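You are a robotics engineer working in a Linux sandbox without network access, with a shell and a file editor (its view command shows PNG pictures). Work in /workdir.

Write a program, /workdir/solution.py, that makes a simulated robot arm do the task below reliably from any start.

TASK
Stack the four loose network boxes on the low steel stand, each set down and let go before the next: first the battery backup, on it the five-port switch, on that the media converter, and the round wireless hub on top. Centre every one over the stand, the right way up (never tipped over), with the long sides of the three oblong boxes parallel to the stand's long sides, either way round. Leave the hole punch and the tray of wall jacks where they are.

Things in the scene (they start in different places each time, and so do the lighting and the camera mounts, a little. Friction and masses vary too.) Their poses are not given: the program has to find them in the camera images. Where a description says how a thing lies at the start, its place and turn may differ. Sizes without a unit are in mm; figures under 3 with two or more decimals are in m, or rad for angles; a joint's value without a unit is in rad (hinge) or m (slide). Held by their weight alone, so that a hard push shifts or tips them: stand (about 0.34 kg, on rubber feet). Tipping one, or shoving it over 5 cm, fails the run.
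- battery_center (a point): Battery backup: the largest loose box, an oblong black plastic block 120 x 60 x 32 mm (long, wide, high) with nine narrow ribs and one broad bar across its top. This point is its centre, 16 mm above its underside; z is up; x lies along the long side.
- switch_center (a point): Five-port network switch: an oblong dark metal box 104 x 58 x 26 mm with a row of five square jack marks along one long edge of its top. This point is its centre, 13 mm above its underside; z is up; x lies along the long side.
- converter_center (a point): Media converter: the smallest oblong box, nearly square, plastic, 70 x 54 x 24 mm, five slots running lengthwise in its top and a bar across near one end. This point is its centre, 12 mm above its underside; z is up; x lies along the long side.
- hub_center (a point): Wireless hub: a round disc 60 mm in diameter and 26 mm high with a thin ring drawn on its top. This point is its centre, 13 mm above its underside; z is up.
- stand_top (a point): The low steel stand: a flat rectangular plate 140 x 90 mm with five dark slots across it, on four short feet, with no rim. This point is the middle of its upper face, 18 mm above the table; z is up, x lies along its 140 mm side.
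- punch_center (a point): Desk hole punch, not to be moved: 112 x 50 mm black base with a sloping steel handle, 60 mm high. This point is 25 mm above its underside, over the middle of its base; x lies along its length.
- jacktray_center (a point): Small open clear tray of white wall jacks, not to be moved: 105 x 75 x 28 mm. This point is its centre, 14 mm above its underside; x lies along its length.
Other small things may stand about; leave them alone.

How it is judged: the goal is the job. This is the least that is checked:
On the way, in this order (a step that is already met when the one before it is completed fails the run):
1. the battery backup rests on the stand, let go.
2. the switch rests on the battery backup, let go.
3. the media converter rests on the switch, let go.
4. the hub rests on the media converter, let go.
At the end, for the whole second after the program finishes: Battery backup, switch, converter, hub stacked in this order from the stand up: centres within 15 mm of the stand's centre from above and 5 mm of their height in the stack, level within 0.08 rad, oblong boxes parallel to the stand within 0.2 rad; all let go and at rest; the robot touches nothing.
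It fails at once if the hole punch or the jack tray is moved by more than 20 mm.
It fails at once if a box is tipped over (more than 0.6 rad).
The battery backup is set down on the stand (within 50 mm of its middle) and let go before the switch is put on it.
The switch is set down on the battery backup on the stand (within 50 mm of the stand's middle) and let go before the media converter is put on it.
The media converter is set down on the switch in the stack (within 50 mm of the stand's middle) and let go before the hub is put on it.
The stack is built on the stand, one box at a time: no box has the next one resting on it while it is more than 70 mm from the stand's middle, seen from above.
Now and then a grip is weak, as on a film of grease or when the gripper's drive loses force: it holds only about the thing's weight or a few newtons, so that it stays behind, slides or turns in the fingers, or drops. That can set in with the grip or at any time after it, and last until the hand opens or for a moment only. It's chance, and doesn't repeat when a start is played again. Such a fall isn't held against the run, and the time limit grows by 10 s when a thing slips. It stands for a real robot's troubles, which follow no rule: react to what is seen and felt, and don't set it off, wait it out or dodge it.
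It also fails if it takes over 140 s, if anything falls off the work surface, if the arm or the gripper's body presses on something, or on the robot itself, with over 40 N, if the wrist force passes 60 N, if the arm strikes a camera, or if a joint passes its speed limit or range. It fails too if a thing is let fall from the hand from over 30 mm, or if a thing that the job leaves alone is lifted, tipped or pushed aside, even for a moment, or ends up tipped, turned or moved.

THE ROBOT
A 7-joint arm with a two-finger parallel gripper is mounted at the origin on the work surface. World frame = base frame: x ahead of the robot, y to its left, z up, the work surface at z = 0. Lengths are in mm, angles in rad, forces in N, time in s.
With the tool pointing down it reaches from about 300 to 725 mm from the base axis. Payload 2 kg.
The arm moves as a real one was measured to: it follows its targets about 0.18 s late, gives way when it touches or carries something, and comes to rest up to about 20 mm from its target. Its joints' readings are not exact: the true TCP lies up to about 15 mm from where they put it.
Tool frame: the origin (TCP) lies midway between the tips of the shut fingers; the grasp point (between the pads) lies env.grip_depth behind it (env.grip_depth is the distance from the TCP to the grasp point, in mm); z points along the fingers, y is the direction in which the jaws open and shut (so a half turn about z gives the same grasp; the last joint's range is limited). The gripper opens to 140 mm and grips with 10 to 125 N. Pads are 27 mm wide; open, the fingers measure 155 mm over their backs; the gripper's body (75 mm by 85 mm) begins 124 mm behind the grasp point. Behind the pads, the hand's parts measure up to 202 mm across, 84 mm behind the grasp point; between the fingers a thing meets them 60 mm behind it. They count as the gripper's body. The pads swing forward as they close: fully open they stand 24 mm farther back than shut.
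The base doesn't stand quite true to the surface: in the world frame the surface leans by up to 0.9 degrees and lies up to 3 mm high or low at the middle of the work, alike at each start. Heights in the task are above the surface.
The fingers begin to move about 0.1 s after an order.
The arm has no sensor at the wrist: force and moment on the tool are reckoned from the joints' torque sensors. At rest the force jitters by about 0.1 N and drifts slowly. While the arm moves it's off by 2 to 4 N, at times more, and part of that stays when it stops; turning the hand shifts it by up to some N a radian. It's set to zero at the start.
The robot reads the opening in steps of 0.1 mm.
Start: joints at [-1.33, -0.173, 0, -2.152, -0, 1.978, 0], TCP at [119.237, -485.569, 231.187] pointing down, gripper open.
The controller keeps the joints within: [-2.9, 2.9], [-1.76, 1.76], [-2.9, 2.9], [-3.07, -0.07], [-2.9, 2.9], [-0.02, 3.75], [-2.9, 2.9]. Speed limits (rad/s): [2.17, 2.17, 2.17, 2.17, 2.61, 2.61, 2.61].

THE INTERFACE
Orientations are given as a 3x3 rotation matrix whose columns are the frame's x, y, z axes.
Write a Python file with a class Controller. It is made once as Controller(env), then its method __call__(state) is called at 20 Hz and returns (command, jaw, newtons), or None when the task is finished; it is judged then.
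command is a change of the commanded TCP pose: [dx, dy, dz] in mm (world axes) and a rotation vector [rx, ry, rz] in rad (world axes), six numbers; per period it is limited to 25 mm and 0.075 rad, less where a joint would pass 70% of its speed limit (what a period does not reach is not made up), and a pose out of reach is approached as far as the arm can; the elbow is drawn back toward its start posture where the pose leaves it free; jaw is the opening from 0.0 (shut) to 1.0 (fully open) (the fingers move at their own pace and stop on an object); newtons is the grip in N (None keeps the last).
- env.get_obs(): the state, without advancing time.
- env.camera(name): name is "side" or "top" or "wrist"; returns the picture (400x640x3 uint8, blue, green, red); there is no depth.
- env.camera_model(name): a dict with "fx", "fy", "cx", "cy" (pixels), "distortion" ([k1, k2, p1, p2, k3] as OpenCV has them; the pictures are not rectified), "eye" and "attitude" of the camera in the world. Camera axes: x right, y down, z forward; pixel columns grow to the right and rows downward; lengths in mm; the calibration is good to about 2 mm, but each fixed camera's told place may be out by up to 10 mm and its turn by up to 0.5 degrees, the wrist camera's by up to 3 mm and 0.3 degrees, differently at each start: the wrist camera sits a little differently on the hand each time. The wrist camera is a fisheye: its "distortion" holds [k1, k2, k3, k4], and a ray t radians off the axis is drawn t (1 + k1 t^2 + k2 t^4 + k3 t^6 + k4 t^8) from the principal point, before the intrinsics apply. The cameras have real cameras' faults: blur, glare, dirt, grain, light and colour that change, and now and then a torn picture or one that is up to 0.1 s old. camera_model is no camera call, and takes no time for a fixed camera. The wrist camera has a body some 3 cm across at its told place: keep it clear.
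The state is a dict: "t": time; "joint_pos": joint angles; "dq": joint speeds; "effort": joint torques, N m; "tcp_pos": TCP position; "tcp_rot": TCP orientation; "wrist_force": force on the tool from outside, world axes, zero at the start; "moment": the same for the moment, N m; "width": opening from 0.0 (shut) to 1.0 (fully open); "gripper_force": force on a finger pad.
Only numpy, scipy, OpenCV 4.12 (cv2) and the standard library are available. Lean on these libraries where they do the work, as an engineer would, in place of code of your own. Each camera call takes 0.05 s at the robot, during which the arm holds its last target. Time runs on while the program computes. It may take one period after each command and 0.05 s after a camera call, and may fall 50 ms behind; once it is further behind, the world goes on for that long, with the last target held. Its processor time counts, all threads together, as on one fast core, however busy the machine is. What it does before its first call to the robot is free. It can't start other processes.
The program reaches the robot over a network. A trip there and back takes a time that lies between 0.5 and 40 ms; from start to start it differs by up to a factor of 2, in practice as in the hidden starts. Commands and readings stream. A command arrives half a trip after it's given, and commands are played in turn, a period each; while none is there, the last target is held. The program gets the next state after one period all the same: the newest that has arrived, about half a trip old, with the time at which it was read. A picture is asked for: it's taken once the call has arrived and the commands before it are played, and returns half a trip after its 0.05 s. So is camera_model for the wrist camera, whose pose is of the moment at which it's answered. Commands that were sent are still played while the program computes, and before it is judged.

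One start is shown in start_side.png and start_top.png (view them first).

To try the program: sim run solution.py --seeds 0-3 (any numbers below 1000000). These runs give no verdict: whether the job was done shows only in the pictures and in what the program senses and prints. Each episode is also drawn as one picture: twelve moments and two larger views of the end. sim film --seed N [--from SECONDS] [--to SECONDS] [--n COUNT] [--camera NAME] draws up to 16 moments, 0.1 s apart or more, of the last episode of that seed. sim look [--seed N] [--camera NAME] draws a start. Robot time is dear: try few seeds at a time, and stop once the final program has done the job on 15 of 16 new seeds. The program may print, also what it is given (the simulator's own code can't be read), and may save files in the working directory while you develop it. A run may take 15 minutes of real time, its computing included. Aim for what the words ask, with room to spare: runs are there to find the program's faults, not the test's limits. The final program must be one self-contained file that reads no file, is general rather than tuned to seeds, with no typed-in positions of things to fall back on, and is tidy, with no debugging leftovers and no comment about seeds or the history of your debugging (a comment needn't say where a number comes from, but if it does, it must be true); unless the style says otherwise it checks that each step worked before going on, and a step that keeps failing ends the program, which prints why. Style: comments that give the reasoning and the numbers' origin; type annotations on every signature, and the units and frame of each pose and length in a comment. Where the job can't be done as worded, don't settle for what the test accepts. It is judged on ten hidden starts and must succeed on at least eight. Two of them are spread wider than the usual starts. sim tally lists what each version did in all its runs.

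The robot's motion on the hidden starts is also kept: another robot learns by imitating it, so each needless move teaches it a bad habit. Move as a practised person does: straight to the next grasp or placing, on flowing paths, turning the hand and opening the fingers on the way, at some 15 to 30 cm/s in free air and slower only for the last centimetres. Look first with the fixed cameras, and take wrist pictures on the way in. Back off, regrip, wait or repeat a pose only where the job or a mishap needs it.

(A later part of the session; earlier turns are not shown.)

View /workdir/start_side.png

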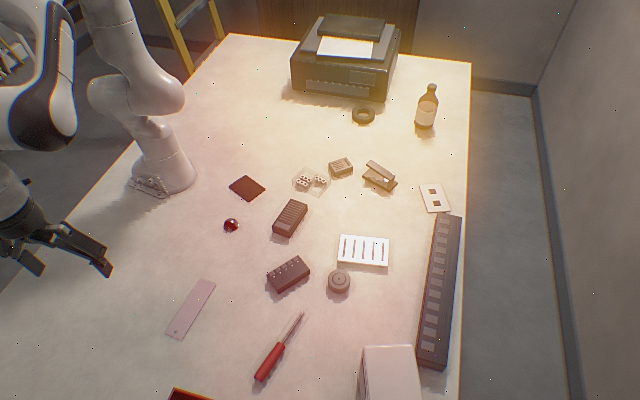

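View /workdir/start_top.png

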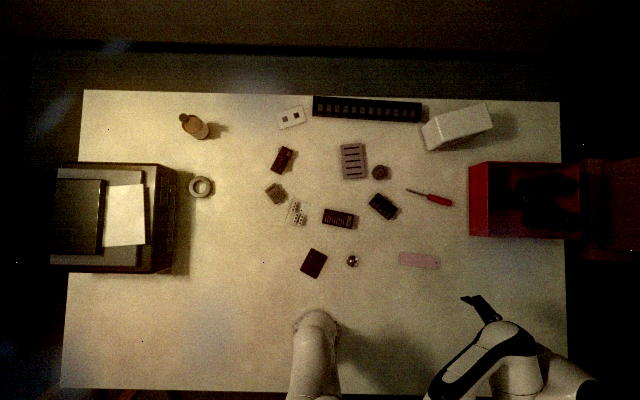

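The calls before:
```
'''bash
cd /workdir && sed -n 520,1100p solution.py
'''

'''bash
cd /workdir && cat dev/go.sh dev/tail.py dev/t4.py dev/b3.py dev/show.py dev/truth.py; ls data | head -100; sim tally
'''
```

```text
    """How far (mm) the fingertips stand behind the TCP at an opening (mm). The pads ride on
    swinging links; with links of 100 mm, this gives the stated 24 mm when fully open."""
    return float(100.0 * (1 - np.sqrt(1 - (opening / 200 - 0.048) ** 2)))


def hand_mask(view: View, hand: Pose, opening: float, load: Optional[Array] = None) -> Array:
    """0 where the hand (mm, world) at an opening (mm), or a box in it with the corners `load`
    (mm, world), hides the scene in a wrist view, and 1 elsewhere."""
    half, tip = opening / 2, -pad_setback(opening)
    # Pad, links and palm of one side, sized to cover them in wrist pictures. Each is the hull
    # of two cross-sections: (half size in x, y from, y to, z) in mm, tool frame.
    parts = [((14, half, half + 8, tip), (14, half, half + 9, tip - 66)),
             ((19, half - 3, half + 38, tip - 68), (19, 6, half * 0.3 + 50, -163)),
             ((16, 0, 45, -150), (42, 0, 45, -185))]
    solids = [(hand @ FLIP).apply(np.array([[x, side * y, z] for size, *ys, z in part
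                                            for y in ys for x in (-size, size)]))
              for part in parts for side in (-1, 1)]
    clear = np.ones(view.image.shape, np.float32)
    for corners in solids if load is None else [*solids, load]:
        cv2.fillConvexPoly(clear, np.int32(hull(view.project(corners))), 0.0)
    return clear


def mount_error(view: View, opening: float) -> Array:
    """How far (mm, tool frame) the open pads seem to lie from where they are, in a wrist view
    posed in the tool frame: the shift at which their outline has most contrast with the table."""
    half, tip, edge = opening / 2, -pad_setback(opening), PAD_WIDTH / 2
    shifts = Grid(5.0, 5.0, 0.25)  # the told mount may be out by 3 mm and 0.3 degrees
    contrast = np.zeros(shifts.x.shape)
    for side in (-1, 1):
        inner, outer = side * half, side * (half + PAD_THICKNESS)
        # The pad's outline as the camera sees it: from, to, and 1 mm out of the pad.
        for start, end, out in (([-edge, inner, tip], [edge, inner, tip], [0, -side, 0]),
                                ([-edge, inner, tip], [-edge, outer, tip], [-1, 0, 0]),
                                ([-edge, outer, tip], [-edge, outer, tip - 30], [-1, 0, 0]),
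                                ([edge, inner, tip], [edge, inner, tip - 30], [1, 0, 0])):
            for point in np.linspace(start, end, 10)[1:-1]:
                contrast += np.exp(view.sample(shifts.points + point + out)[0])
                contrast -= np.exp(view.sample(shifts.points + point - out)[0])
    return shifts.points.reshape(-1, 3)[contrast.argmax()].astype(float)


# ------------------------------------------------------------------ the arm

PERIOD = 0.05       # s
LAG = 0.26          # s from a command to its showing in the readings, network included; measured
PICTURE_AGE = 0.05  # s by which a picture is older than the state that arrives with it; measured
FREE_SPEED = 250.0  # mm/s, up and down in free air
WRIST_RANGE = 2.3   # rad the hand may turn from the arm's bearing; the last joint stops at 2.9
# The arm has the links of a Franka, which agree with its readings. For each joint: the offset
# along x and along z (mm, previous joint's frame) and the twist in quarter turns.
LINKS = ((0, 333, 0), (0, 0, -1), (0, 316, 1), (82.5, 0, 1), (-82.5, 384, -1), (0, 0, 1), (88, 0, 1))
# Fitted to recorded moves: how far each joint stays behind through friction (rad), and how
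# much later than LAG it follows (s).
FRICTION = np.array([0.0, 0.0, 0.0, 2.0, 9.5, 8.0, 12.0]) * 1e-3
EXTRA_LAG = np.array([-34.0, 44.0, -22.0, 40.0, -26.0, 50.0, -20.0]) * 1e-3


def jacobian(joints: Array, point: Array) -> Array:
    """How a point of the hand (mm, world) shifts (mm) and turns (rad) with each joint (rad)."""
    frame, axes, origins = level([0, 0, 0], 0.0), [], []
    for (along, up, twist), angle in zip(LINKS, joints):
        frame = frame @ Pose(np.array([along, 0, 0]), turn([twist * np.pi / 2, 0, 0])) @ level([0, 0, up], angle)
        axes.append(frame.rot[:, 2])
        origins.append(frame.pos)
    return np.c_[np.cross(axes, point - np.array(origins)), axes].T


def reachable_yaw(yaw: float, period: float, pos: Array, near: float) -> Optional[float]:
    """Of the headings (rad, world) whole periods from `yaw`, the one nearest to `near` that the
    hand can take at pos (mm, world). With a period of a half turn there always is one."""
    bearing = np.arctan2(pos[1], pos[0])
    options = [yaw + k * period for k in range(-4, 5) if abs(yaw + k * period - bearing) <= WRIST_RANGE]
    return min(options, key=lambda option: abs(option - near), default=None)


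def separation(a: Array, b: Array) -> float:
    """How far (mm) apart two places of the hand are; a turn counts as the travel of a box's end."""
    return apart(a, b) + 60 * float(np.abs(a - b)[2:].sum())


class Arm:
    """Moves the hand along a smooth reference, and makes up for the way the arm follows.

    A place is the hand's [x, y, yaw, pitch] (mm and rad, world), and is reached by a glide.
    Height is steered apart from it, period by period, so that lifting and lowering overlap
    with the glide and can wait on a measurement."""

    def __init__(self, state: dict[str, Any]) -> None:
        self.track: list[tuple[float, Pose]] = []  # recent poses of the hand by its readings: mm, world
        self.forces: list[float] = []              # recent upward forces on it, N
        self.sense(state)
        self.place = np.array([*self.pose.pos[:2], self.pose.yaw, 0.0])  # the reference
        self.velocity = np.zeros(4)                                      # its rate, per s
        self.z, self.climb = float(self.pose.pos[2]), 0.0                # its height (mm, world) and mm/s
        self.wanted = self.commanded = self.pose  # the reference as a pose, and the robot's target: mm, world
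        self.sent = [(self.t, self.pose)]         # recent targets without the lead: mm, world
        self.sag = np.zeros(6)                    # where the arm settles against its target: mm and rad, world
        self.lead = np.zeros(6)                   # added to the target for friction and lag: mm and rad, world
        self.rubbing = np.zeros(7)                # which way each joint last moved, -1 to 1
        self.stray = 0.0                          # mm by which the hand is beside its reference
        self.jaw = FULL_OPENING                   # the opening asked for, mm
        self.glide(self.place)

    def sense(self, state: dict[str, Any]) -> None:
        self.t = float(state["t"])
        self.pose = Pose(np.array(state["tcp_pos"]), np.array(state["tcp_rot"])) @ FLIP  # the hand: mm, world
        self.joints = np.array(state["joint_pos"])           # rad
        self.opening = float(state["width"]) * FULL_OPENING  # mm
        self.squeeze = float(state["gripper_force"])         # N
        self.track = self.track[-20:] + [(self.t, self.pose)]
        self.forces = self.forces[-11:] + [float(state["wrist_force"][2])]

    @property
    def push(self) -> float:
        """The rise (N) of the upward force over the last half second; its level drifts too much to use."""
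        return self.forces[-1] - float(np.median(self.forces[:8]))

    @property
    def speed(self) -> float:
        """How fast (mm/s) the hand moves by its readings."""
        return float(np.linalg.norm(self.pose.pos - between(self.track, self.t - 0.1).pos) / 0.1)

    @property
    def remaining(self) -> float:
        """How far (mm) the reference, which runs LAG ahead of the hand, is from the glide's goal."""
        return separation(self.goal, self.place)

    @property
    def distance(self) -> float:
        """How far (mm) the hand itself is from the glide's goal, seen from above."""
        return apart(self.goal, self.pose.pos)

    def glide(self, goal: Array, bow: Sequence[float] = (0.0, 0.0)) -> None:
        """Sets off for a place, from the present velocity; mid-way the path stands off by `bow` (mm, world)."""
        move, length = goal - self.place, apart(goal, self.place)
        swing = wrap(np.arctan2(goal[1], goal[0]) - np.arctan2(self.place[1], self.place[0]))
        # A cubic peaks at 1.5 times its mean speed. These times keep it to about 300 mm/s and
        # 1.1 m/s^2, to 1.3 rad/s of the hand (1.5 is allowed) and 1.5 rad/s of the last joint.
        self.duration = max(length / 205, np.sqrt(length / 190), 0.25,
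                            1.15 * np.linalg.norm(move[2:]), abs(move[2] - swing))
        self.start, self.launch, self.goal, self.clock = self.place, self.velocity, goal, 0.0
        # The hand cannot point down within 300 mm of the base axis, so the path bends round that.
        nearest = closest(self.place[:2], goal[:2], np.zeros(2))
        radius = np.linalg.norm(nearest)
        allowed = min(340.0, np.linalg.norm(goal[:2]), np.linalg.norm(self.place[:2]))
        self.bow = np.r_[nearest / radius * 1.2 * max(allowed - radius, 0.0) + bow, 0.0, 0.0]

    def adjust(self, goal: Array) -> None:
        """Bends the glide under way to a corrected place, taking longer only if the change needs it."""
        left, change = self.duration - self.clock, separation(goal, self.goal)
        self.glide(goal)
        if left > 0:
            self.duration = max(left, np.sqrt(change / 190), change / 60, 0.2)

    def halt(self) -> None:
        """Brakes the glide evenly, over 0.3 s."""
        self.glide(self.place + self.velocity * 0.15)
        self.duration = 0.3

    def ease(self) -> None:
        """Takes the reference back to the height at which the hand was stopped, so that it presses no more."""
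        self.z, self.climb = float(self.pose.pos[2]), 0.0

    def step(self, z: float, speed: float = FREE_SPEED, touching: bool = False) -> Command:
        """One period of the glide, while making for the height z (mm, world) at up to `speed` (mm/s).
        While `touching`, the arm may be held off its path by contact, which must not be fought."""
        self.clock += PERIOD
        s = min(self.clock / self.duration, 1.0)
        place = (self.start + (self.goal - self.start) * s * s * (3 - 2 * s)
                 + self.launch * self.duration * s * (1 - s) ** 2 + self.bow * (4 * s * (1 - s)) ** 2)
        self.place, self.velocity = place, (place - self.place) / PERIOD
        gap = z - self.z  # speeding up at 1 m/s^2, and planning to brake at half of that
        climb = np.sign(gap) * min(speed, np.sqrt(2 * 500 * abs(gap)), abs(gap) / (1.5 * PERIOD))
        self.climb += np.clip(climb - self.climb, -1000 * PERIOD, 1000 * PERIOD)
        self.z += self.climb * PERIOD

        wanted = level([*place[:2], self.z], place[2]) @ pitched(place[3])
        if not touching:
            self.learn_sag()
            self.plan_lead(wanted)
        self.wanted, target = wanted, shifted(wanted, -self.sag)
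        self.sent = self.sent[-30:] + [(self.t, self.sent[-1][1]), (self.t + PERIOD, target)]
        change = difference(shifted(target, self.lead), self.commanded)
        # Staying just inside the limits on one command keeps `commanded` true.
        change /= max(1.0, np.linalg.norm(change[:3]) / 24.0, np.linalg.norm(change[3:]) / 0.074)
        self.commanded = shifted(self.commanded, change)
        return change, self.jaw / FULL_OPENING, GRIP_FORCE

    def learn_sag(self) -> None:
        """Compares the hand with the targets of about LAG ago. At speed the difference is mostly
        timing, which would have to be unlearnt on arrival, so it counts for little."""
        off = np.mean([difference(self.pose, between(self.sent, self.t - LAG + spread))
                       for spread in (-0.04, 0.025, 0.09)], axis=0) - self.sag
        self.sag += 0.22 / (1 + (self.speed / 100) ** 2) * off
        self.stray = float(np.linalg.norm(off[:2]))

    def plan_lead(self, wanted: Pose) -> None:
        """Works out how the joints must move for the next reference pose (mm, world), and from
        that the lead which offsets their friction and their uneven lag."""
        here = jacobian(self.joints, self.pose.pos)
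        there = jacobian(self.joints + np.linalg.pinv(here) @ difference(wanted, self.pose), wanted.pos)
        elbow = np.array([0, 0, -0.04 * self.joints[2], 0, 0, 0, 0])  # the robot's own pull on it; measured
        move = elbow + np.linalg.pinv(there) @ (difference(wanted, self.wanted) - there @ elbow)
        self.rubbing = np.clip(self.rubbing + move / 0.002, -1.0, 1.0)  # it takes a few mrad to reverse
        self.lead = there @ (FRICTION * self.rubbing + EXTRA_LAG * move / PERIOD)


# ------------------------------------------------------------------ the job

FINGER_GAP = 9.0       # mm between each open pad and the box; the hand arrives within about 3
TIGHT_GAP = 6.5        # mm, the same where something stands close by
TIP_HEIGHT = 9.0       # mm from a box's underside up to the fingertips, which leaves 15 or more to grip
CLUTTER_HEIGHT = 60.0  # mm above the table: the hole punch, the tallest thing among the boxes
HEADROOM = 20.0        # mm kept above whatever is passed over
ARRIVING = 15.0        # mm from the goal; nearer than this, no neighbour is under the hand
TOUCH_SPEED = 35.0     # mm/s for meeting the stack; the arm gives way, and the force stays under some 20 N
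ATTEMPTS = 5           # for each box; a try takes some 7 s


class Mishap(Exception):
    """A step went wrong in a way that looking and trying again may mend."""


class GiveUp(Exception):
    """The job cannot be finished."""


@dataclass
class Grasp:
    """How the hand takes a box."""
    turn: float              # rad from the box's x axis to the hand's
    shift: float             # mm from the box's middle to the TCP, along the hand's x axis
    span: float              # mm between the pads when they hold it
    yaw: float = 0.0         # rad, world: the hand's heading
    gap: float = FINGER_GAP  # mm between each open pad and the box

    def place(self, shape: Shape, box: Pose) -> Array:
        """The hand's place (mm and rad, world) for the box at this pose (mm, world)."""
        yaw = self.yaw + (wrap(box.yaw + self.turn - self.yaw, np.pi) if shape.yaw_period else 0.0)
        return np.r_[box.pos[:2] + self.shift * np.array([np.cos(yaw), np.sin(yaw)]), yaw, 0.0]


class Controller:
    """The job, written as a generator that gives one command for each call."""

    def __init__(self, env: Any) -> None:
        self.env = env
        self.job: Optional[Steps] = None
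        self.registration = np.zeros((2, 3))  # shifts that make the top and side cameras agree: mm, world
        self.seen: dict[Shape, Pose] = {}     # where the fixed cameras saw each thing: mm, world
        self.offsets: dict[Shape, Array] = {}  # from there to where the wrist camera saw it: mm, world
        self.stacked: list[Shape] = []

    def __call__(self, state: dict[str, Any]) -> Optional[Command]:
        if self.job is None:
< truncated lines 257-340 >
...        return np.zeros(3)
        weights = [1 / (apart(self.seen[shape].pos, pos) ** 2 + 50 ** 2) for shape in self.offsets]
        return np.average(list(self.offsets.values()), axis=0, weights=weights)

    def expected(self, shape: Shape) -> Pose:
        """Where (mm, world) the arm should find a thing that has not been moved."""
        pose = self.seen[shape]
        return level(pose.pos + self.offset_at(pose.pos), pose.yaw)

    def note(self, shape: Shape, pose: Pose) -> None:
        """Keeps the first wrist measurement of a thing (mm, world), unless it is so far off that it has moved."""
        seen = self.seen[shape]
        offset = pose.pos - seen.pos
        if abs(wrap(pose.yaw - seen.yaw)) > np.pi / 2:  # seen end for end, by its outline or by its row of marks
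            offset = min(offset, pose.pos - seen.apply(np.r_[2 * np.array(shape.row_middle), 0]), key=np.linalg.norm)
        if np.linalg.norm(offset) < 40:
            self.offsets.setdefault(shape, offset)

    def stand_in_view(self, hand: Pose, shape: Shape, held: Pose) -> bool:
        """Whether most of the stand shows past the hand (mm, world) and the box in it (mm, hand frame)."""
        view = copy(self.first_view)  # only its lens matters
        view.pose = hand @ self.mount
        view.clear = hand_mask(view, hand, self.arm.opening, shape.corners(hand @ held))
        return bool(view.sample(self.stand.apply(Grid(60, 30, 15).points))[1].mean() > 0.6)

    def time_to_sight_stand(self, shape: Shape, held: Pose) -> bool:
        """The nearer the better: at 170 mm, or from up to 300 mm if the hand or its box (mm, hand
        frame) is about to hide the stand. The reference shows where the hand will soon be."""
        arm = self.arm
        return (arm.distance < 300 and self.stand_in_view(arm.pose, shape, held)
                and (arm.distance < 170 or not self.stand_in_view(arm.wanted, shape, held)))

    def sight_stand(self, shape: Shape, held: Pose) -> bool:
        """Measures the stand in passing, with a box in the hand (mm, hand frame). True if that is settled."""
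        view, hand = self.wrist_view()
        view.clear = hand_mask(view, hand, self.arm.opening, shape.corners(hand @ held))
        match = locate(view, STAND, self.stand, 24.0)
        if match.score < CONFIRMED:
            return False
        change = (match.pose.pos - self.stand.pos) * [1, 1, 0.5]  # from aside, height is no surer than before
        # A stale picture shows the stand too far ahead, so one picture may move it only 7 mm that way.
        ahead = np.r_[self.arm.velocity[:2], 0.0] / (np.linalg.norm(self.arm.velocity[:2]) + 1e-6)
        doubtful = max(float(change @ ahead) - 7.0, 0.0)
        self.stand = level(self.stand.pos + change - doubtful * ahead, match.pose.yaw)
        self.note(STAND, self.stand)
        return doubtful == 0.0

    def sight_held(self, shape: Shape, held: Pose) -> Optional[Pose]:
        """How the box sits in the fingers now, given how it sat (both mm, hand frame); None if unclear."""
        view, hand = self.wrist_view()
        best = refine(view, shape, hand @ held)
        # A lean is believed only if it fits clearly better: it is easily confused with height.
        swung = refine(view, shape, best.pose, may_lean=True)
        if swung.score > best.score + 0.08:
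            best = swung
        for pitch, drop in ((0.0, 8.0), (0.3, 4.0), (-0.3, 4.0)):  # rad and mm: ways it may have slipped
            if best.score > CLEAR:
                break
            guess = hand @ level([0, 0, -drop], 0.0) @ pitched(pitch) @ held
            best = best_of((best, locate(view, shape, guess, 16.0, may_lean=True)))
        sighting = hand.inverse() @ best.pose
        between_pads = abs(sighting.pos[1]) < 4.0
        return sighting if best.score > RECOGNISED and between_pads else None

    # ---- planning

    @property
    def stack_top(self) -> float:
        """The height (mm, world) of the face that the next box goes on."""
        return float(self.stand.pos[2] + sum(shape.height for shape in self.stacked))

    @property
    def table(self) -> float:
        """The height (mm, world) of the table at the stand."""
        return float(self.stand.pos[2] - STAND.height)

    def over_stack(self, pos: Array) -> bool:
        """Whether a point (mm, world) is above the stand."""
        return apart(pos, self.stand.pos) < STAND.width / 2

    def seated(self, shape: Shape, pose: Pose) -> bool:
        """Whether a box (mm, world) lies on the stack, within half of the 15 mm and 0.2 rad allowed."""
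        askew = wrap(pose.yaw - self.stand.yaw, np.pi) if shape.yaw_period else 0.0
        on_top = abs(pose.pos[2] - shape.height - self.stack_top) < 12  # half of the lowest box
        return bool(apart(pose.pos, self.stand.pos) < 7.5 and abs(askew) < 0.1 and on_top and pose.tilt < 0.08)

    def safe_height(self, passing: Array) -> float:
        """The height (mm, world) to keep above on a way that comes nearest to the stand at
        `passing` (mm, world). Within 130 mm, the hand or its box may overhang the stack."""
        stack = self.stack_top if apart(passing, self.stand.pos) < 130 else self.table
        return max(self.table + CLUTTER_HEIGHT, stack) + HEADROOM

    def crowding(self, shape: Shape, pose: Pose, grasps: Sequence[Grasp]) -> list[float]:
        """For each grasp of a box (mm, world), how much is in the fingers' way, from 0 to about 1."""
        if self.over_stack(pose.pos):
            return [0.0] * len(grasps)
        chart = self.clutter.copy()
        for gone in (*self.stacked, shape):  # with a margin for its sides and its shadow
            stamp(chart, WORK_CENTRE, gone.outline(12.0), self.seen[gone], 0.0)
        for other in self.seen.keys() - {*self.stacked, shape}:
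            stamp(chart, WORK_CENTRE, other.outline(), self.seen[other], 1.0)
        middle = pose.pos - self.offset_at(pose.pos) - [*WORK_CENTRE, 0]  # mm, from the chart's centre
        finger = Grid(PAD_WIDTH / 2 + 6, 10.0, 2.0).points  # a finger and the room beside and behind it
        result = []
        for grasp in grasps:
            total = 0.0
            for side in (-1, 1):
                zone = level(middle, grasp.yaw).apply(finger + [grasp.shift, side * (grasp.span / 2 + 21), 0])
                cells = zone[..., :2] / SEARCH_STEP + np.array(chart.shape[::-1]) // 2
                total += cv2.remap(chart, np.float32(cells), None, cv2.INTER_NEAREST).mean()
                # The knuckles stand 31 mm out from the pads, and high enough to meet only a tall stack.
                if self.stack_top > pose.pos[2] + 35:
                    knuckle = np.array([grasp.shift, side * (grasp.span / 2 + FINGER_GAP + 31), 0])
                    local = self.stand.inverse().apply(level(pose.pos, grasp.yaw).apply(knuckle))
                    room = np.max(np.abs(local[:2]) - [BATTERY.length / 2, BATTERY.width / 2])
                    total += max(0.0, 1 - room / 30)
            result.append(float(total))
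        return result

    def choose_grasp(self, shape: Shape, pose: Pose) -> Grasp:
        """The grasp of a box (mm, world) with room for the fingers and the least turning."""
        heading = self.arm.goal[2]
        if shape.yaw_period:  # across its width or its length, the former also off its middle
            options = [Grasp(k * np.pi / 2, shift, shape.length if k % 2 else shape.width)
                       for k in range(4) for shift in ((0.0,) if k % 2 else (0.0, -15.0, 15.0))]
        else:
            options = [Grasp(wrap(heading + angle - pose.yaw), 0.0, shape.width)
                       for angle in np.radians(np.arange(-180, 180, 15))]
        for grasp in options:
            grasp.yaw = reachable_yaw(pose.yaw + grasp.turn, 2 * np.pi, pose.pos, heading)
        options = [grasp for grasp in options if grasp.yaw is not None]
        crowding, costs = self.crowding(shape, pose, options), []
        for grasp, crowd in zip(options, crowding):
            turning = abs(grasp.yaw - heading)
            if shape.yaw_period:
                turning += abs(reachable_yaw(self.stand.yaw + grasp.turn, np.pi, self.stand.pos, grasp.yaw) - grasp.yaw)
            # A grip across the length or off the middle is less steady: only crowding justifies it.
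            unsteady = abs(grasp.shift) / 10 + (grasp.span > shape.width) * (grasp.span / 65) ** 2
            costs.append(6 * crowd + 0.5 * turning + unsteady)
        best = int(np.argmin(costs))
        if crowding[best] > 0.2:
            options[best].gap = TIGHT_GAP
        return options[best]

    def setting(self, shape: Shape, held: Pose) -> tuple[Array, float]:
        """The hand's place and height (mm, world) that put a held box (mm, hand frame) on the stack."""
        # A box that has swung in the fingers is levelled; a slight lean settles when it is let go.
        pitch = float(np.clip(-held.pitch, -0.5, 0.5)) if abs(held.pitch) > 0.12 else 0.0
        upright = pitched(pitch) @ held
        if shape.yaw_period:
            yaw = reachable_yaw(self.stand.yaw - upright.yaw, np.pi, self.stand.pos, self.arm.goal[2])
        else:
            bearing = np.arctan2(self.stand.pos[1], self.stand.pos[0])
            yaw = np.clip(self.arm.goal[2], bearing - WRIST_RANGE, bearing + WRIST_RANGE)
        pos = [*self.stand.pos[:2], self.stack_top + shape.height] - turn([0, 0, yaw]) @ upright.pos
        return np.array([pos[0], pos[1], yaw, pitch]), float(pos[2])

    def viewing_bow(self, goal: Array) -> Array:
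        """A bow (mm, world) for the way to a place over the stand, so that the stand comes into view.
        The hand hides what lies ahead of it along its x axis, and the box what lies below: the
        stand shows when it is some 115 mm to the side and no more than 10 mm ahead."""
        axes = turn([0, 0, goal[2]])[:2, :2]
        ahead, aside = (goal[:2] - self.arm.place[:2]) @ axes
        needed = (ahead * 115 / max(abs(aside), 1.0) - 10) / 0.8  # at that point 0.8 of the bow is left
        # Where that would be a detour, the stand is near the box, and is known well enough from it.
        return axes[:, 0] * (needed if abs(aside) > 160 and 0 < needed < 90 else 0.0)

    # ---- moving

    def rise(self, z: float) -> Steps:
        """Goes up to about the height z (mm, world)."""
        while self.arm.pose.pos[2] < z - 10:
            yield self.arm.step(z + 10)

    def pick(self, shape: Shape, pose: Pose) -> Steps:
        """Goes to a box expected at pose (mm, world) and grips it.
        Returns the grasp and the box's pose in the hand (mm, hand frame)."""
        arm = self.arm
        grasp = self.choose_grasp(shape, pose)
        pose = yield from self.reach(shape, pose, grasp)
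        self.note(shape, pose)
        z, arm.jaw = arm.z, 0.0
        for tick in range(24):  # the fingers start after 0.1 s, and could shut fully within a second
            before = arm.opening
            yield arm.step(z, touching=True)
            if tick >= 3 and abs(arm.opening - before) < 0.3 and arm.opening < grasp.span + grasp.gap:
                break
        if abs(arm.opening - grasp.span) > 5:
            raise Mishap(f"the fingers closed to {arm.opening:.0f} mm, which is not the {shape.name}")
        # The pads have centred and squared the box; only its lean about their axis remains.
        held = arm.pose.inverse() @ pose
        square = level([0, 0, 0], held.yaw - wrap(held.yaw, np.pi / 2))
        return grasp, level([held.pos[0], 0, held.pos[2]], 0.0) @ pitched(held.pitch) @ square

    def reach(self, shape: Shape, pose: Pose, grasp: Grasp) -> Steps:
        """Brings the open fingers round a box in one arc, correcting its pose (mm, world) with
        the wrist camera on the way, and returns that pose."""
        arm = self.arm
        cruise = max(arm.z, self.stack_top + 45, pose.pos[2] + 45, self.table + CLUTTER_HEIGHT + 55)  # mm, world
        if separation(grasp.place(shape, pose), arm.place) > grasp.gap:
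            # The fingers may still flank the box they let go of, and must first rise above it.
            flanked = max(pose.pos[2], self.stack_top if self.over_stack(arm.place) else self.table)
            while arm.z < flanked + 3:
                yield arm.step(cruise)
        arm.glide(grasp.place(shape, pose))
        arm.jaw = min(grasp.span + 2 * grasp.gap, FULL_OPENING)
        # The look that counts is taken nearly overhead and slow, where a stale picture does little
        # harm. For the first box, the cameras' offset is unknown, and a look from afar comes first.
        look_within, looks, sure = (12.0 if self.offsets else 110.0), 0, False
        deadline = arm.t + arm.duration + 6
        while True:
            if not sure and arm.distance < look_within:
                view, _ = self.wrist_view()
                match = locate(view, shape, pose, 35.0 if looks or not self.offsets else 22.0,
                               may_lean=pose.tilt > 0.1)
                match = end_for_end(view, shape, match, 1.1)  # the fixed cameras can get this wrong
                looks += 1
                if match.score > CONFIRMED:
                    change = match.pose.pos - pose.pos
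                    # A surprise may be a stale or torn picture, and is checked by another.
                    sure = look_within < 20 and np.linalg.norm(change[:2]) < 7 and abs(change[2]) < 8
                    pose = Pose(pose.pos + change * [1, 1, 0.6], match.pose.rot)  # height is the least sure
                    arm.adjust(grasp.place(shape, pose))
                look_within = 12.0 if look_within > 20 else 8.0
                if not sure and looks >= 5:
                    raise Mishap(f"the {shape.name} is not where it was expected")
            depth = pose.pos[2] - shape.height + TIP_HEIGHT - pad_setback(grasp.span)  # mm, world: TCP at the grip
            height = arm.pose.pos[2] - depth
            if arm.remaining > ARRIVING:  # down a slope of about 1 in 3, clear of everything
                floor = self.safe_height(closest(arm.place[:2], arm.goal[:2], self.stand.pos[:2]))
                z = min(cruise, max(floor, pose.pos[2] + 40) + 0.35 * (arm.remaining - ARRIVING))
            elif arm.z > pose.pos[2] + 4 and not (sure and arm.remaining < 4 and arm.stray < grasp.gap - 3):
                z = pose.pos[2] + 14  # the fingertips pass the box's top only once they are lined up
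            else:
                z = depth
                if abs(arm.z - depth) < 1 and height < 6:  # the rest is covered while the fingers start
                    return pose
            if arm.remaining < ARRIVING and height < CLUTTER_HEIGHT and arm.climb <= 0 and arm.push > 7:
                arm.ease()
                if height > 10:
                    raise Mishap(f"the fingers met something on the way down to the {shape.name}")
                arm.z += 5  # they are round the box, but on what it lies on: grip a little higher
```

```text
cd /workdir
cat solution.py dev/tail.py > dev/run.py; [ -n "$2" ] && cat $2 >> dev/run.py
sim run dev/run.py --seeds $1 > dev/out.txt 2>&1
python3 - <<'P'
import re,os
t=open('dev/out.txt').read()
for b in re.split(r'(?m)^(?=seed \d+:)',t):
    m=re.match(r'seed (\d+):.*?(data/cap_\S+pkl)',b,re.S)
    if m: os.rename(m.group(2),'data/r%s.pkl'%m.group(1))
P
grep -v data/cap dev/out.txt


import pickle, time
np.set_printoptions(precision=1,suppress=True,linewidth=200)
_C=Controller; _loc=locate; LOG={'st':[],'fits':[],'truth':[],'fixed':[]}; CUR=[None]
def locate(view,shape,guess,*a,**k):
    t=time.process_time(); m=_loc(view,shape,guess,*a,**k)
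    if view.fisheye and CUR[0]:
        c=CUR[0]; fn=__import__('sys')._getframe(1).f_code.co_name
        tr=c.arm.track; v=(between(tr,c.arm.t-.03).pos-between(tr,c.arm.t-.1).pos)/.07
        LOG['fits'].append((c.arm.t,fn,shape.name,c.pic,(view.pose.pos,view.pose.rot),(guess.pos,guess.rot),(m.pose.pos,m.pose.rot),m.score,view.clear.astype('u1'),v))
        if fn!='find': print('  %.1f %s %s d='%(c.arm.t,fn,shape.name[:3]),m.pose.pos-guess.pos,'yaw %.2f tilt'%wrap(m.pose.yaw-guess.yaw),m.pose.rot[:2,2]*57,'fit %.2f %.2f seen %.2f'%(m.fit,m.marks,m.seen),'v',v.round(),'%dms'%((time.process_time()-t)*1e3))
    return m
class Env:
    def __init__(s,e,c): s.e=e; s.c=c
    def __getattr__(s,n): return getattr(s.e,n)
    def camera(s,n):
        p=s.e.camera(n)
        if n=='wrist': s.c.pic=p
        else: LOG['fixed'].append((n,p,s.e.camera_model(n)))
        return p
class Controller(_C):
    def __init__(s,env):
        super().__init__(Env(env,s)); CUR[0]=s; s.raw=env; s.phase=''
    def truth(s):
        LOG['truth'].append((len(s.stacked),[(s.raw.camera(n),s.raw.camera_model(n)) for n in('top','side')]))
    def lift(s,*a):
        if TRUTH>1 and s.stacked: s.truth()
        s.phase='lift'
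        return (yield from super().lift(*a))
    def carry(s,*a):
        s.phase='carry'
        return (yield from super().carry(*a))
    def sight_held(s,sh,held):
        t=time.process_time(); h=super().sight_held(sh,held)
        print('  %.1f held'%s.arm.t,None if h is None else (h.pos-held.pos,round(h.pitch,2)),'%dms'%((time.process_time()-t)*1e3)); LOG.setdefault('held',[]).append((s.arm.t,s.pic))
        return h
    def pick(s,*a):
        s.phase='pick'
        h=yield from super().pick(*a)
        print('  == gripped: track',s.arm.pose.pos[:2]-s.arm.goal[:2],'w %.1f'%s.arm.opening,'held',h[1].pos,'gap',h[0].gap,'shift',h[0].shift)
        return h
    def release(s,*a):
        s.phase='release'
        e=s.arm.pose.pos[:2]-s.arm.goal[:2]; f=s.arm.push
        p=yield from super().release(*a)
        print('  == placed: push %.0f track'%f,e,'box-target',p.pos-[*s.stand.pos[:2],s.stack_top+a[0].height]); LOG.setdefault('rel',{})[len(s.stacked)+1]=(p.pos-s.stand.pos)[:2]
        return p
    def recover(s,*a):
        s.phase='recover'
        p=yield from super().recover(*a)
        print('  found',p.pos,'%.2f'%p.yaw); return p
    def run(s):
        yield from super().run()
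        print('t',s.arm.t,{k.name[:3]:v for k,v in s.offsets.items()})
        if TRUTH:
            g=s.arm.goal.copy(); g[:2]=[330,g[1]+(200 if g[1]>0 else -0)] if 0 else [max(g[0]-230,300),g[1]+(170 if g[1]<250 else -0)]; s.arm.glide(g)
            while s.arm.distance>15: yield s.arm.step(230)
            s.truth()
    def __call__(s,st):
        r=super().__call__(st); a=s.arm
        LOG['st'].append((st,np.r_[a.place,a.z],a.sag.copy(),s.phase,a.push,None if r is None else r[0]))
        if r is None:
            LOG['seen']={k.name:(v.pos,v.rot) for k,v in s.seen.items()}; LOG['reg']=s.registration; LOG['lens']=s.lens
            fn='data/cap_%d_%d.pkl'%(time.time()*1000,s.pic.sum()); pickle.dump(LOG,open(fn,'wb')); print(fn)
        return r
TRUTH=2
import sys,pickle,time; sys.path.insert(0,'dev')
sys.path.insert(0,"."); from solution import *
from mont import rect
np.set_printoptions(precision=0,suppress=True,linewidth=200)
out=[]
a,b=map(int,sys.argv[1:3])
for sd in range(a,b):
    d=pickle.load(open(f'data/s{sd}.pkl','rb'))
    V=[View(np.median(d[n],0),d[n+'_m']) for n in('top','side')]
    t=time.process_time(); s=f'{sd:2d} '
    im=rect(d['side'][0],d['side_m'],25,2.2); taken=[]
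    for sh in (STAND,HUB,BATTERY,SWITCH,CONVERTER):
        ms=find(V,sh,taken,30 if sh is STAND else 6)
        off=ms[1].pose.pos-ms[0].pose.pos
        best=max(ms,key=lambda m:m.score).pose
        if sh is STAND: V[0].pose.pos+=off; best=ms[1].pose
        taken.append((sh,best))
        s+='| %s %.2f %.2f %-11s'%(sh.name[:3],ms[0].score,ms[1].score,off[:2])
        P=best.apply(np.c_[sh.outline(),0*sh.outline()[:,0]])
        px=np.c_[(450-P[:,1])/2.2,(850-P[:,0])/2.2].astype('i4')
        cv2.polylines(im,[px],True,(0,255,0)); cv2.putText(im,sh.name[:3],tuple(map(int,px.mean(0))),0,.5,(0,0,255),2)
    print(s,'%.2f'%(time.process_time()-t)); out.append(im)
cv2.imwrite('dev/m.png',np.vstack([np.hstack(out[i:i+4]) for i in range(0,len(out),4)]))
import shutil; shutil.copy('solution.py','dev/sx.py')
exec(open('dev/bench.py').read().split('def job')[0]); import time
for sh in BOXES[:3]:
  R=[]
  for f,t,fn,s,V,g,touch in D:
    if s is not sh: continue
    t0=time.process_time(); b=locate(V,sh,g,22); t1=time.process_time()-t0
    rv=end_for_end(V,sh,b,1.0); flipped=rv is not b; b=rv
    w=refine(V,sh,b.pose@level([*2*np.array(sh.row_middle),0],np.pi))
    al=[refine(V,sh,b.pose@level([*k*np.array(sh.row_step),0],0)) for k in(1,-1)]
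    R.append((b.score,w.gain/b.gain,b.score-w.score,max(a.gain for a in al)/b.gain,b.score-max(a.score for a in al),t1*1e3,b.pose.pos[2]-g.pos[2] if fn=='release' else np.nan))
    if flipped or apart(b.pose.pos,g.pos)>9 or b.score<1.25: print('  ',f,'%.1f'%t,fn,b.pose.pos-g.pos,flipped,np.array(R[-1]))
  R=np.array(R); print(sh.name,'score, flipgain, flipgap, slidegain, slidegap, ms, z\n',np.nanpercentile(R,[0,10,50,90,100],axis=0).T)
import sys,pickle,glob; sys.path.insert(0,'.')
from solution import *
SH={s.name:s for s in BOXES+(STAND,)}; o=[]
for a in sys.argv[1:]:
    sd,t0,t1=a.split(':'); L=pickle.load(open(f'data/r{sd}.pkl','rb'))
    for t,fn,n,pic,cam,g,p,sc,clear,v in L['fits']:
        if float(t0)<=t<=float(t1) and fn!='find':
            V=View(pic,L['lens'],Pose(*cam)); P=Pose(*p); sh=SH[n]; k=3
            c=np.clip(V.project(P.pos).astype(int)-[80,80],0,[480,240]); 
            im=pic.astype('f4'); im=(np.clip(im/np.percentile(im,95),0,1)**.7*255).astype('u1')
            im[clear==0]=im[clear==0]//2+np.array([60,0,0],'u1')
            im=cv2.resize(im[c[1]:c[1]+160,c[0]:c[0]+160],None,fx=k,fy=k,interpolation=cv2.INTER_CUBIC)
            for q in [sh.outline()]:
                cv2.polylines(im,[np.int32((V.project(P.apply(np.c_[q,0*q[:,0]]))-c+.5)*k)],True,(0,255,0))
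            cv2.putText(im,'%s %.1f %s %.2f'%(sd,t,fn,sc),(3,15),0,.5,(0,0,255)); o.append(im)
while len(o)%4: o.append(o[0]*0)
cv2.imwrite('dev/m.png',np.vstack([np.hstack(o[i:i+4]) for i in range(0,len(o),4)]))
import sys,pickle,glob; sys.path.insert(0,'.')
from solution import *
np.set_printoptions(precision=1,suppress=True,linewidth=220)
for sd in sys.argv[1:]:
    L=pickle.load(open(f'data/r{sd}.pkl','rb')); out=f'{sd:>4} '
    st=[]
    for i,n in enumerate(('top','side')):
        f=[x for x in L['fixed'] if x[0]==n][:3]; v=View(np.median([x[1] for x in f],0),f[0][2])
        g=Pose(*L['seen']['stand']); g.pos=g.pos-L['reg'][i]
        st.append(locate(v,STAND,g,10,2).pose)
    for k,views in dict(L['truth']).items():
        sh=BOXES[k-1]; h=18+sum(b.height for b in BOXES[:k]); R=[]
        for (p,m),s in zip(views,st):
            v=View(p,m); g=level([*s.pos[:2],h],s.yaw)
            r=max((locate(v,sh,level(g.pos,g.yaw+a),20,2) for a in(0,np.pi)),key=lambda m:m.score)
            if r.score>.85: R.append(np.r_[(r.pose.pos-g.pos)[:2],100*wrap(r.pose.yaw-g.yaw,np.pi)])
        e=np.mean(R,0) if R else np.full(3,np.nan)
        out+='| %s %4.1f %-16s%d %-11s'%(sh.name[:3],np.hypot(*e[:2]),e,len(R),e[:2]-L.get('rel',{}).get(k,np.nan))
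    print(out)
old
p
r1.pkl
r15.pkl
r2.pkl
r20.pkl
r21.pkl
r22.pkl
r23.pkl
r24.pkl
r3.pkl
r4.pkl
r5.pkl
r6.pkl
r8.pkl
r9.pkl
s0.pkl
s1.pkl
s10.pkl
s11.pkl
s12.pkl
s13.pkl
s14.pkl
s15.pkl
s16.pkl
s17.pkl
s18.pkl
s19.pkl
s2.pkl
s20.pkl
s21.pkl
s22.pkl
s23.pkl
s24.pkl
s25.pkl
s26.pkl
s27.pkl
s28.pkl
s29.pkl
s3.pkl
s30.pkl
s31.pkl
s32.pkl
s33.pkl
s34.pkl
s35.pkl
s36.pkl
s37.pkl
s38.pkl
s39.pkl
s4.pkl
s40.pkl
s41.pkl
s42.pkl
s43.pkl
s44.pkl
s45.pkl
s46.pkl
s47.pkl
s48.pkl
s49.pkl
s5.pkl
s50.pkl
s51.pkl
s6.pkl
s7.pkl
s8.pkl
s9.pkl
survey.pkl
touch10.pkl
touch7.pkl
version 1, dev/cap.py: 47 runs, on seeds 0-19,25-51; peak wrist force 0 N, highest fall 0 mm, largest shift of a thing to be left alone 0 mm
version 2, dev/survey.py: 1 runs, on seeds 1; peak wrist force 1 N, highest fall 0 mm, largest shift of a thing to be left alone 0 mm
version 3, dev/run.py: 1 runs, on seeds 1; peak wrist force 11 N, highest fall 2 mm, largest shift of a thing to be left alone 0 mm
version 4, dev/run.py: 1 runs, on seeds 1; peak wrist force 12 N, highest fall 2 mm, largest shift of a thing to be left alone 0 mm
version 5, dev/run.py: 3 runs, on seeds 2-4; peak wrist force 19 N, highest fall 0 mm, largest shift of a thing to be left alone 0 mm
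version 6, dev/run.py: 4 runs, on seeds 2-5; peak wrist force 20 N, highest fall 0 mm, largest shift of a thing to be left alone 0 mm
version 7, dev/run.py: 2 runs, on seeds 2,5; peak wrist force 10 N, highest fall 1 mm, largest shift of a thing to be left alone 0 mm
version 8, dev/run.py: 2 runs, on seeds 7,10; peak wrist force 11 N, highest fall 0 mm, largest shift of a thing to be left alone 0 mm
version 9, dev/run.py: 4 runs, on seeds 6,8-9,15; peak wrist force 11 N, highest fall 0 mm, largest shift of a thing to be left alone 0 mm
version 10, dev/run.py: 6 runs, on seeds 9,20-24; peak wrist force 12 N, highest fall 0 mm, largest shift of a thing to be left alone 0 mm
The program as it stands hasn't run.
```

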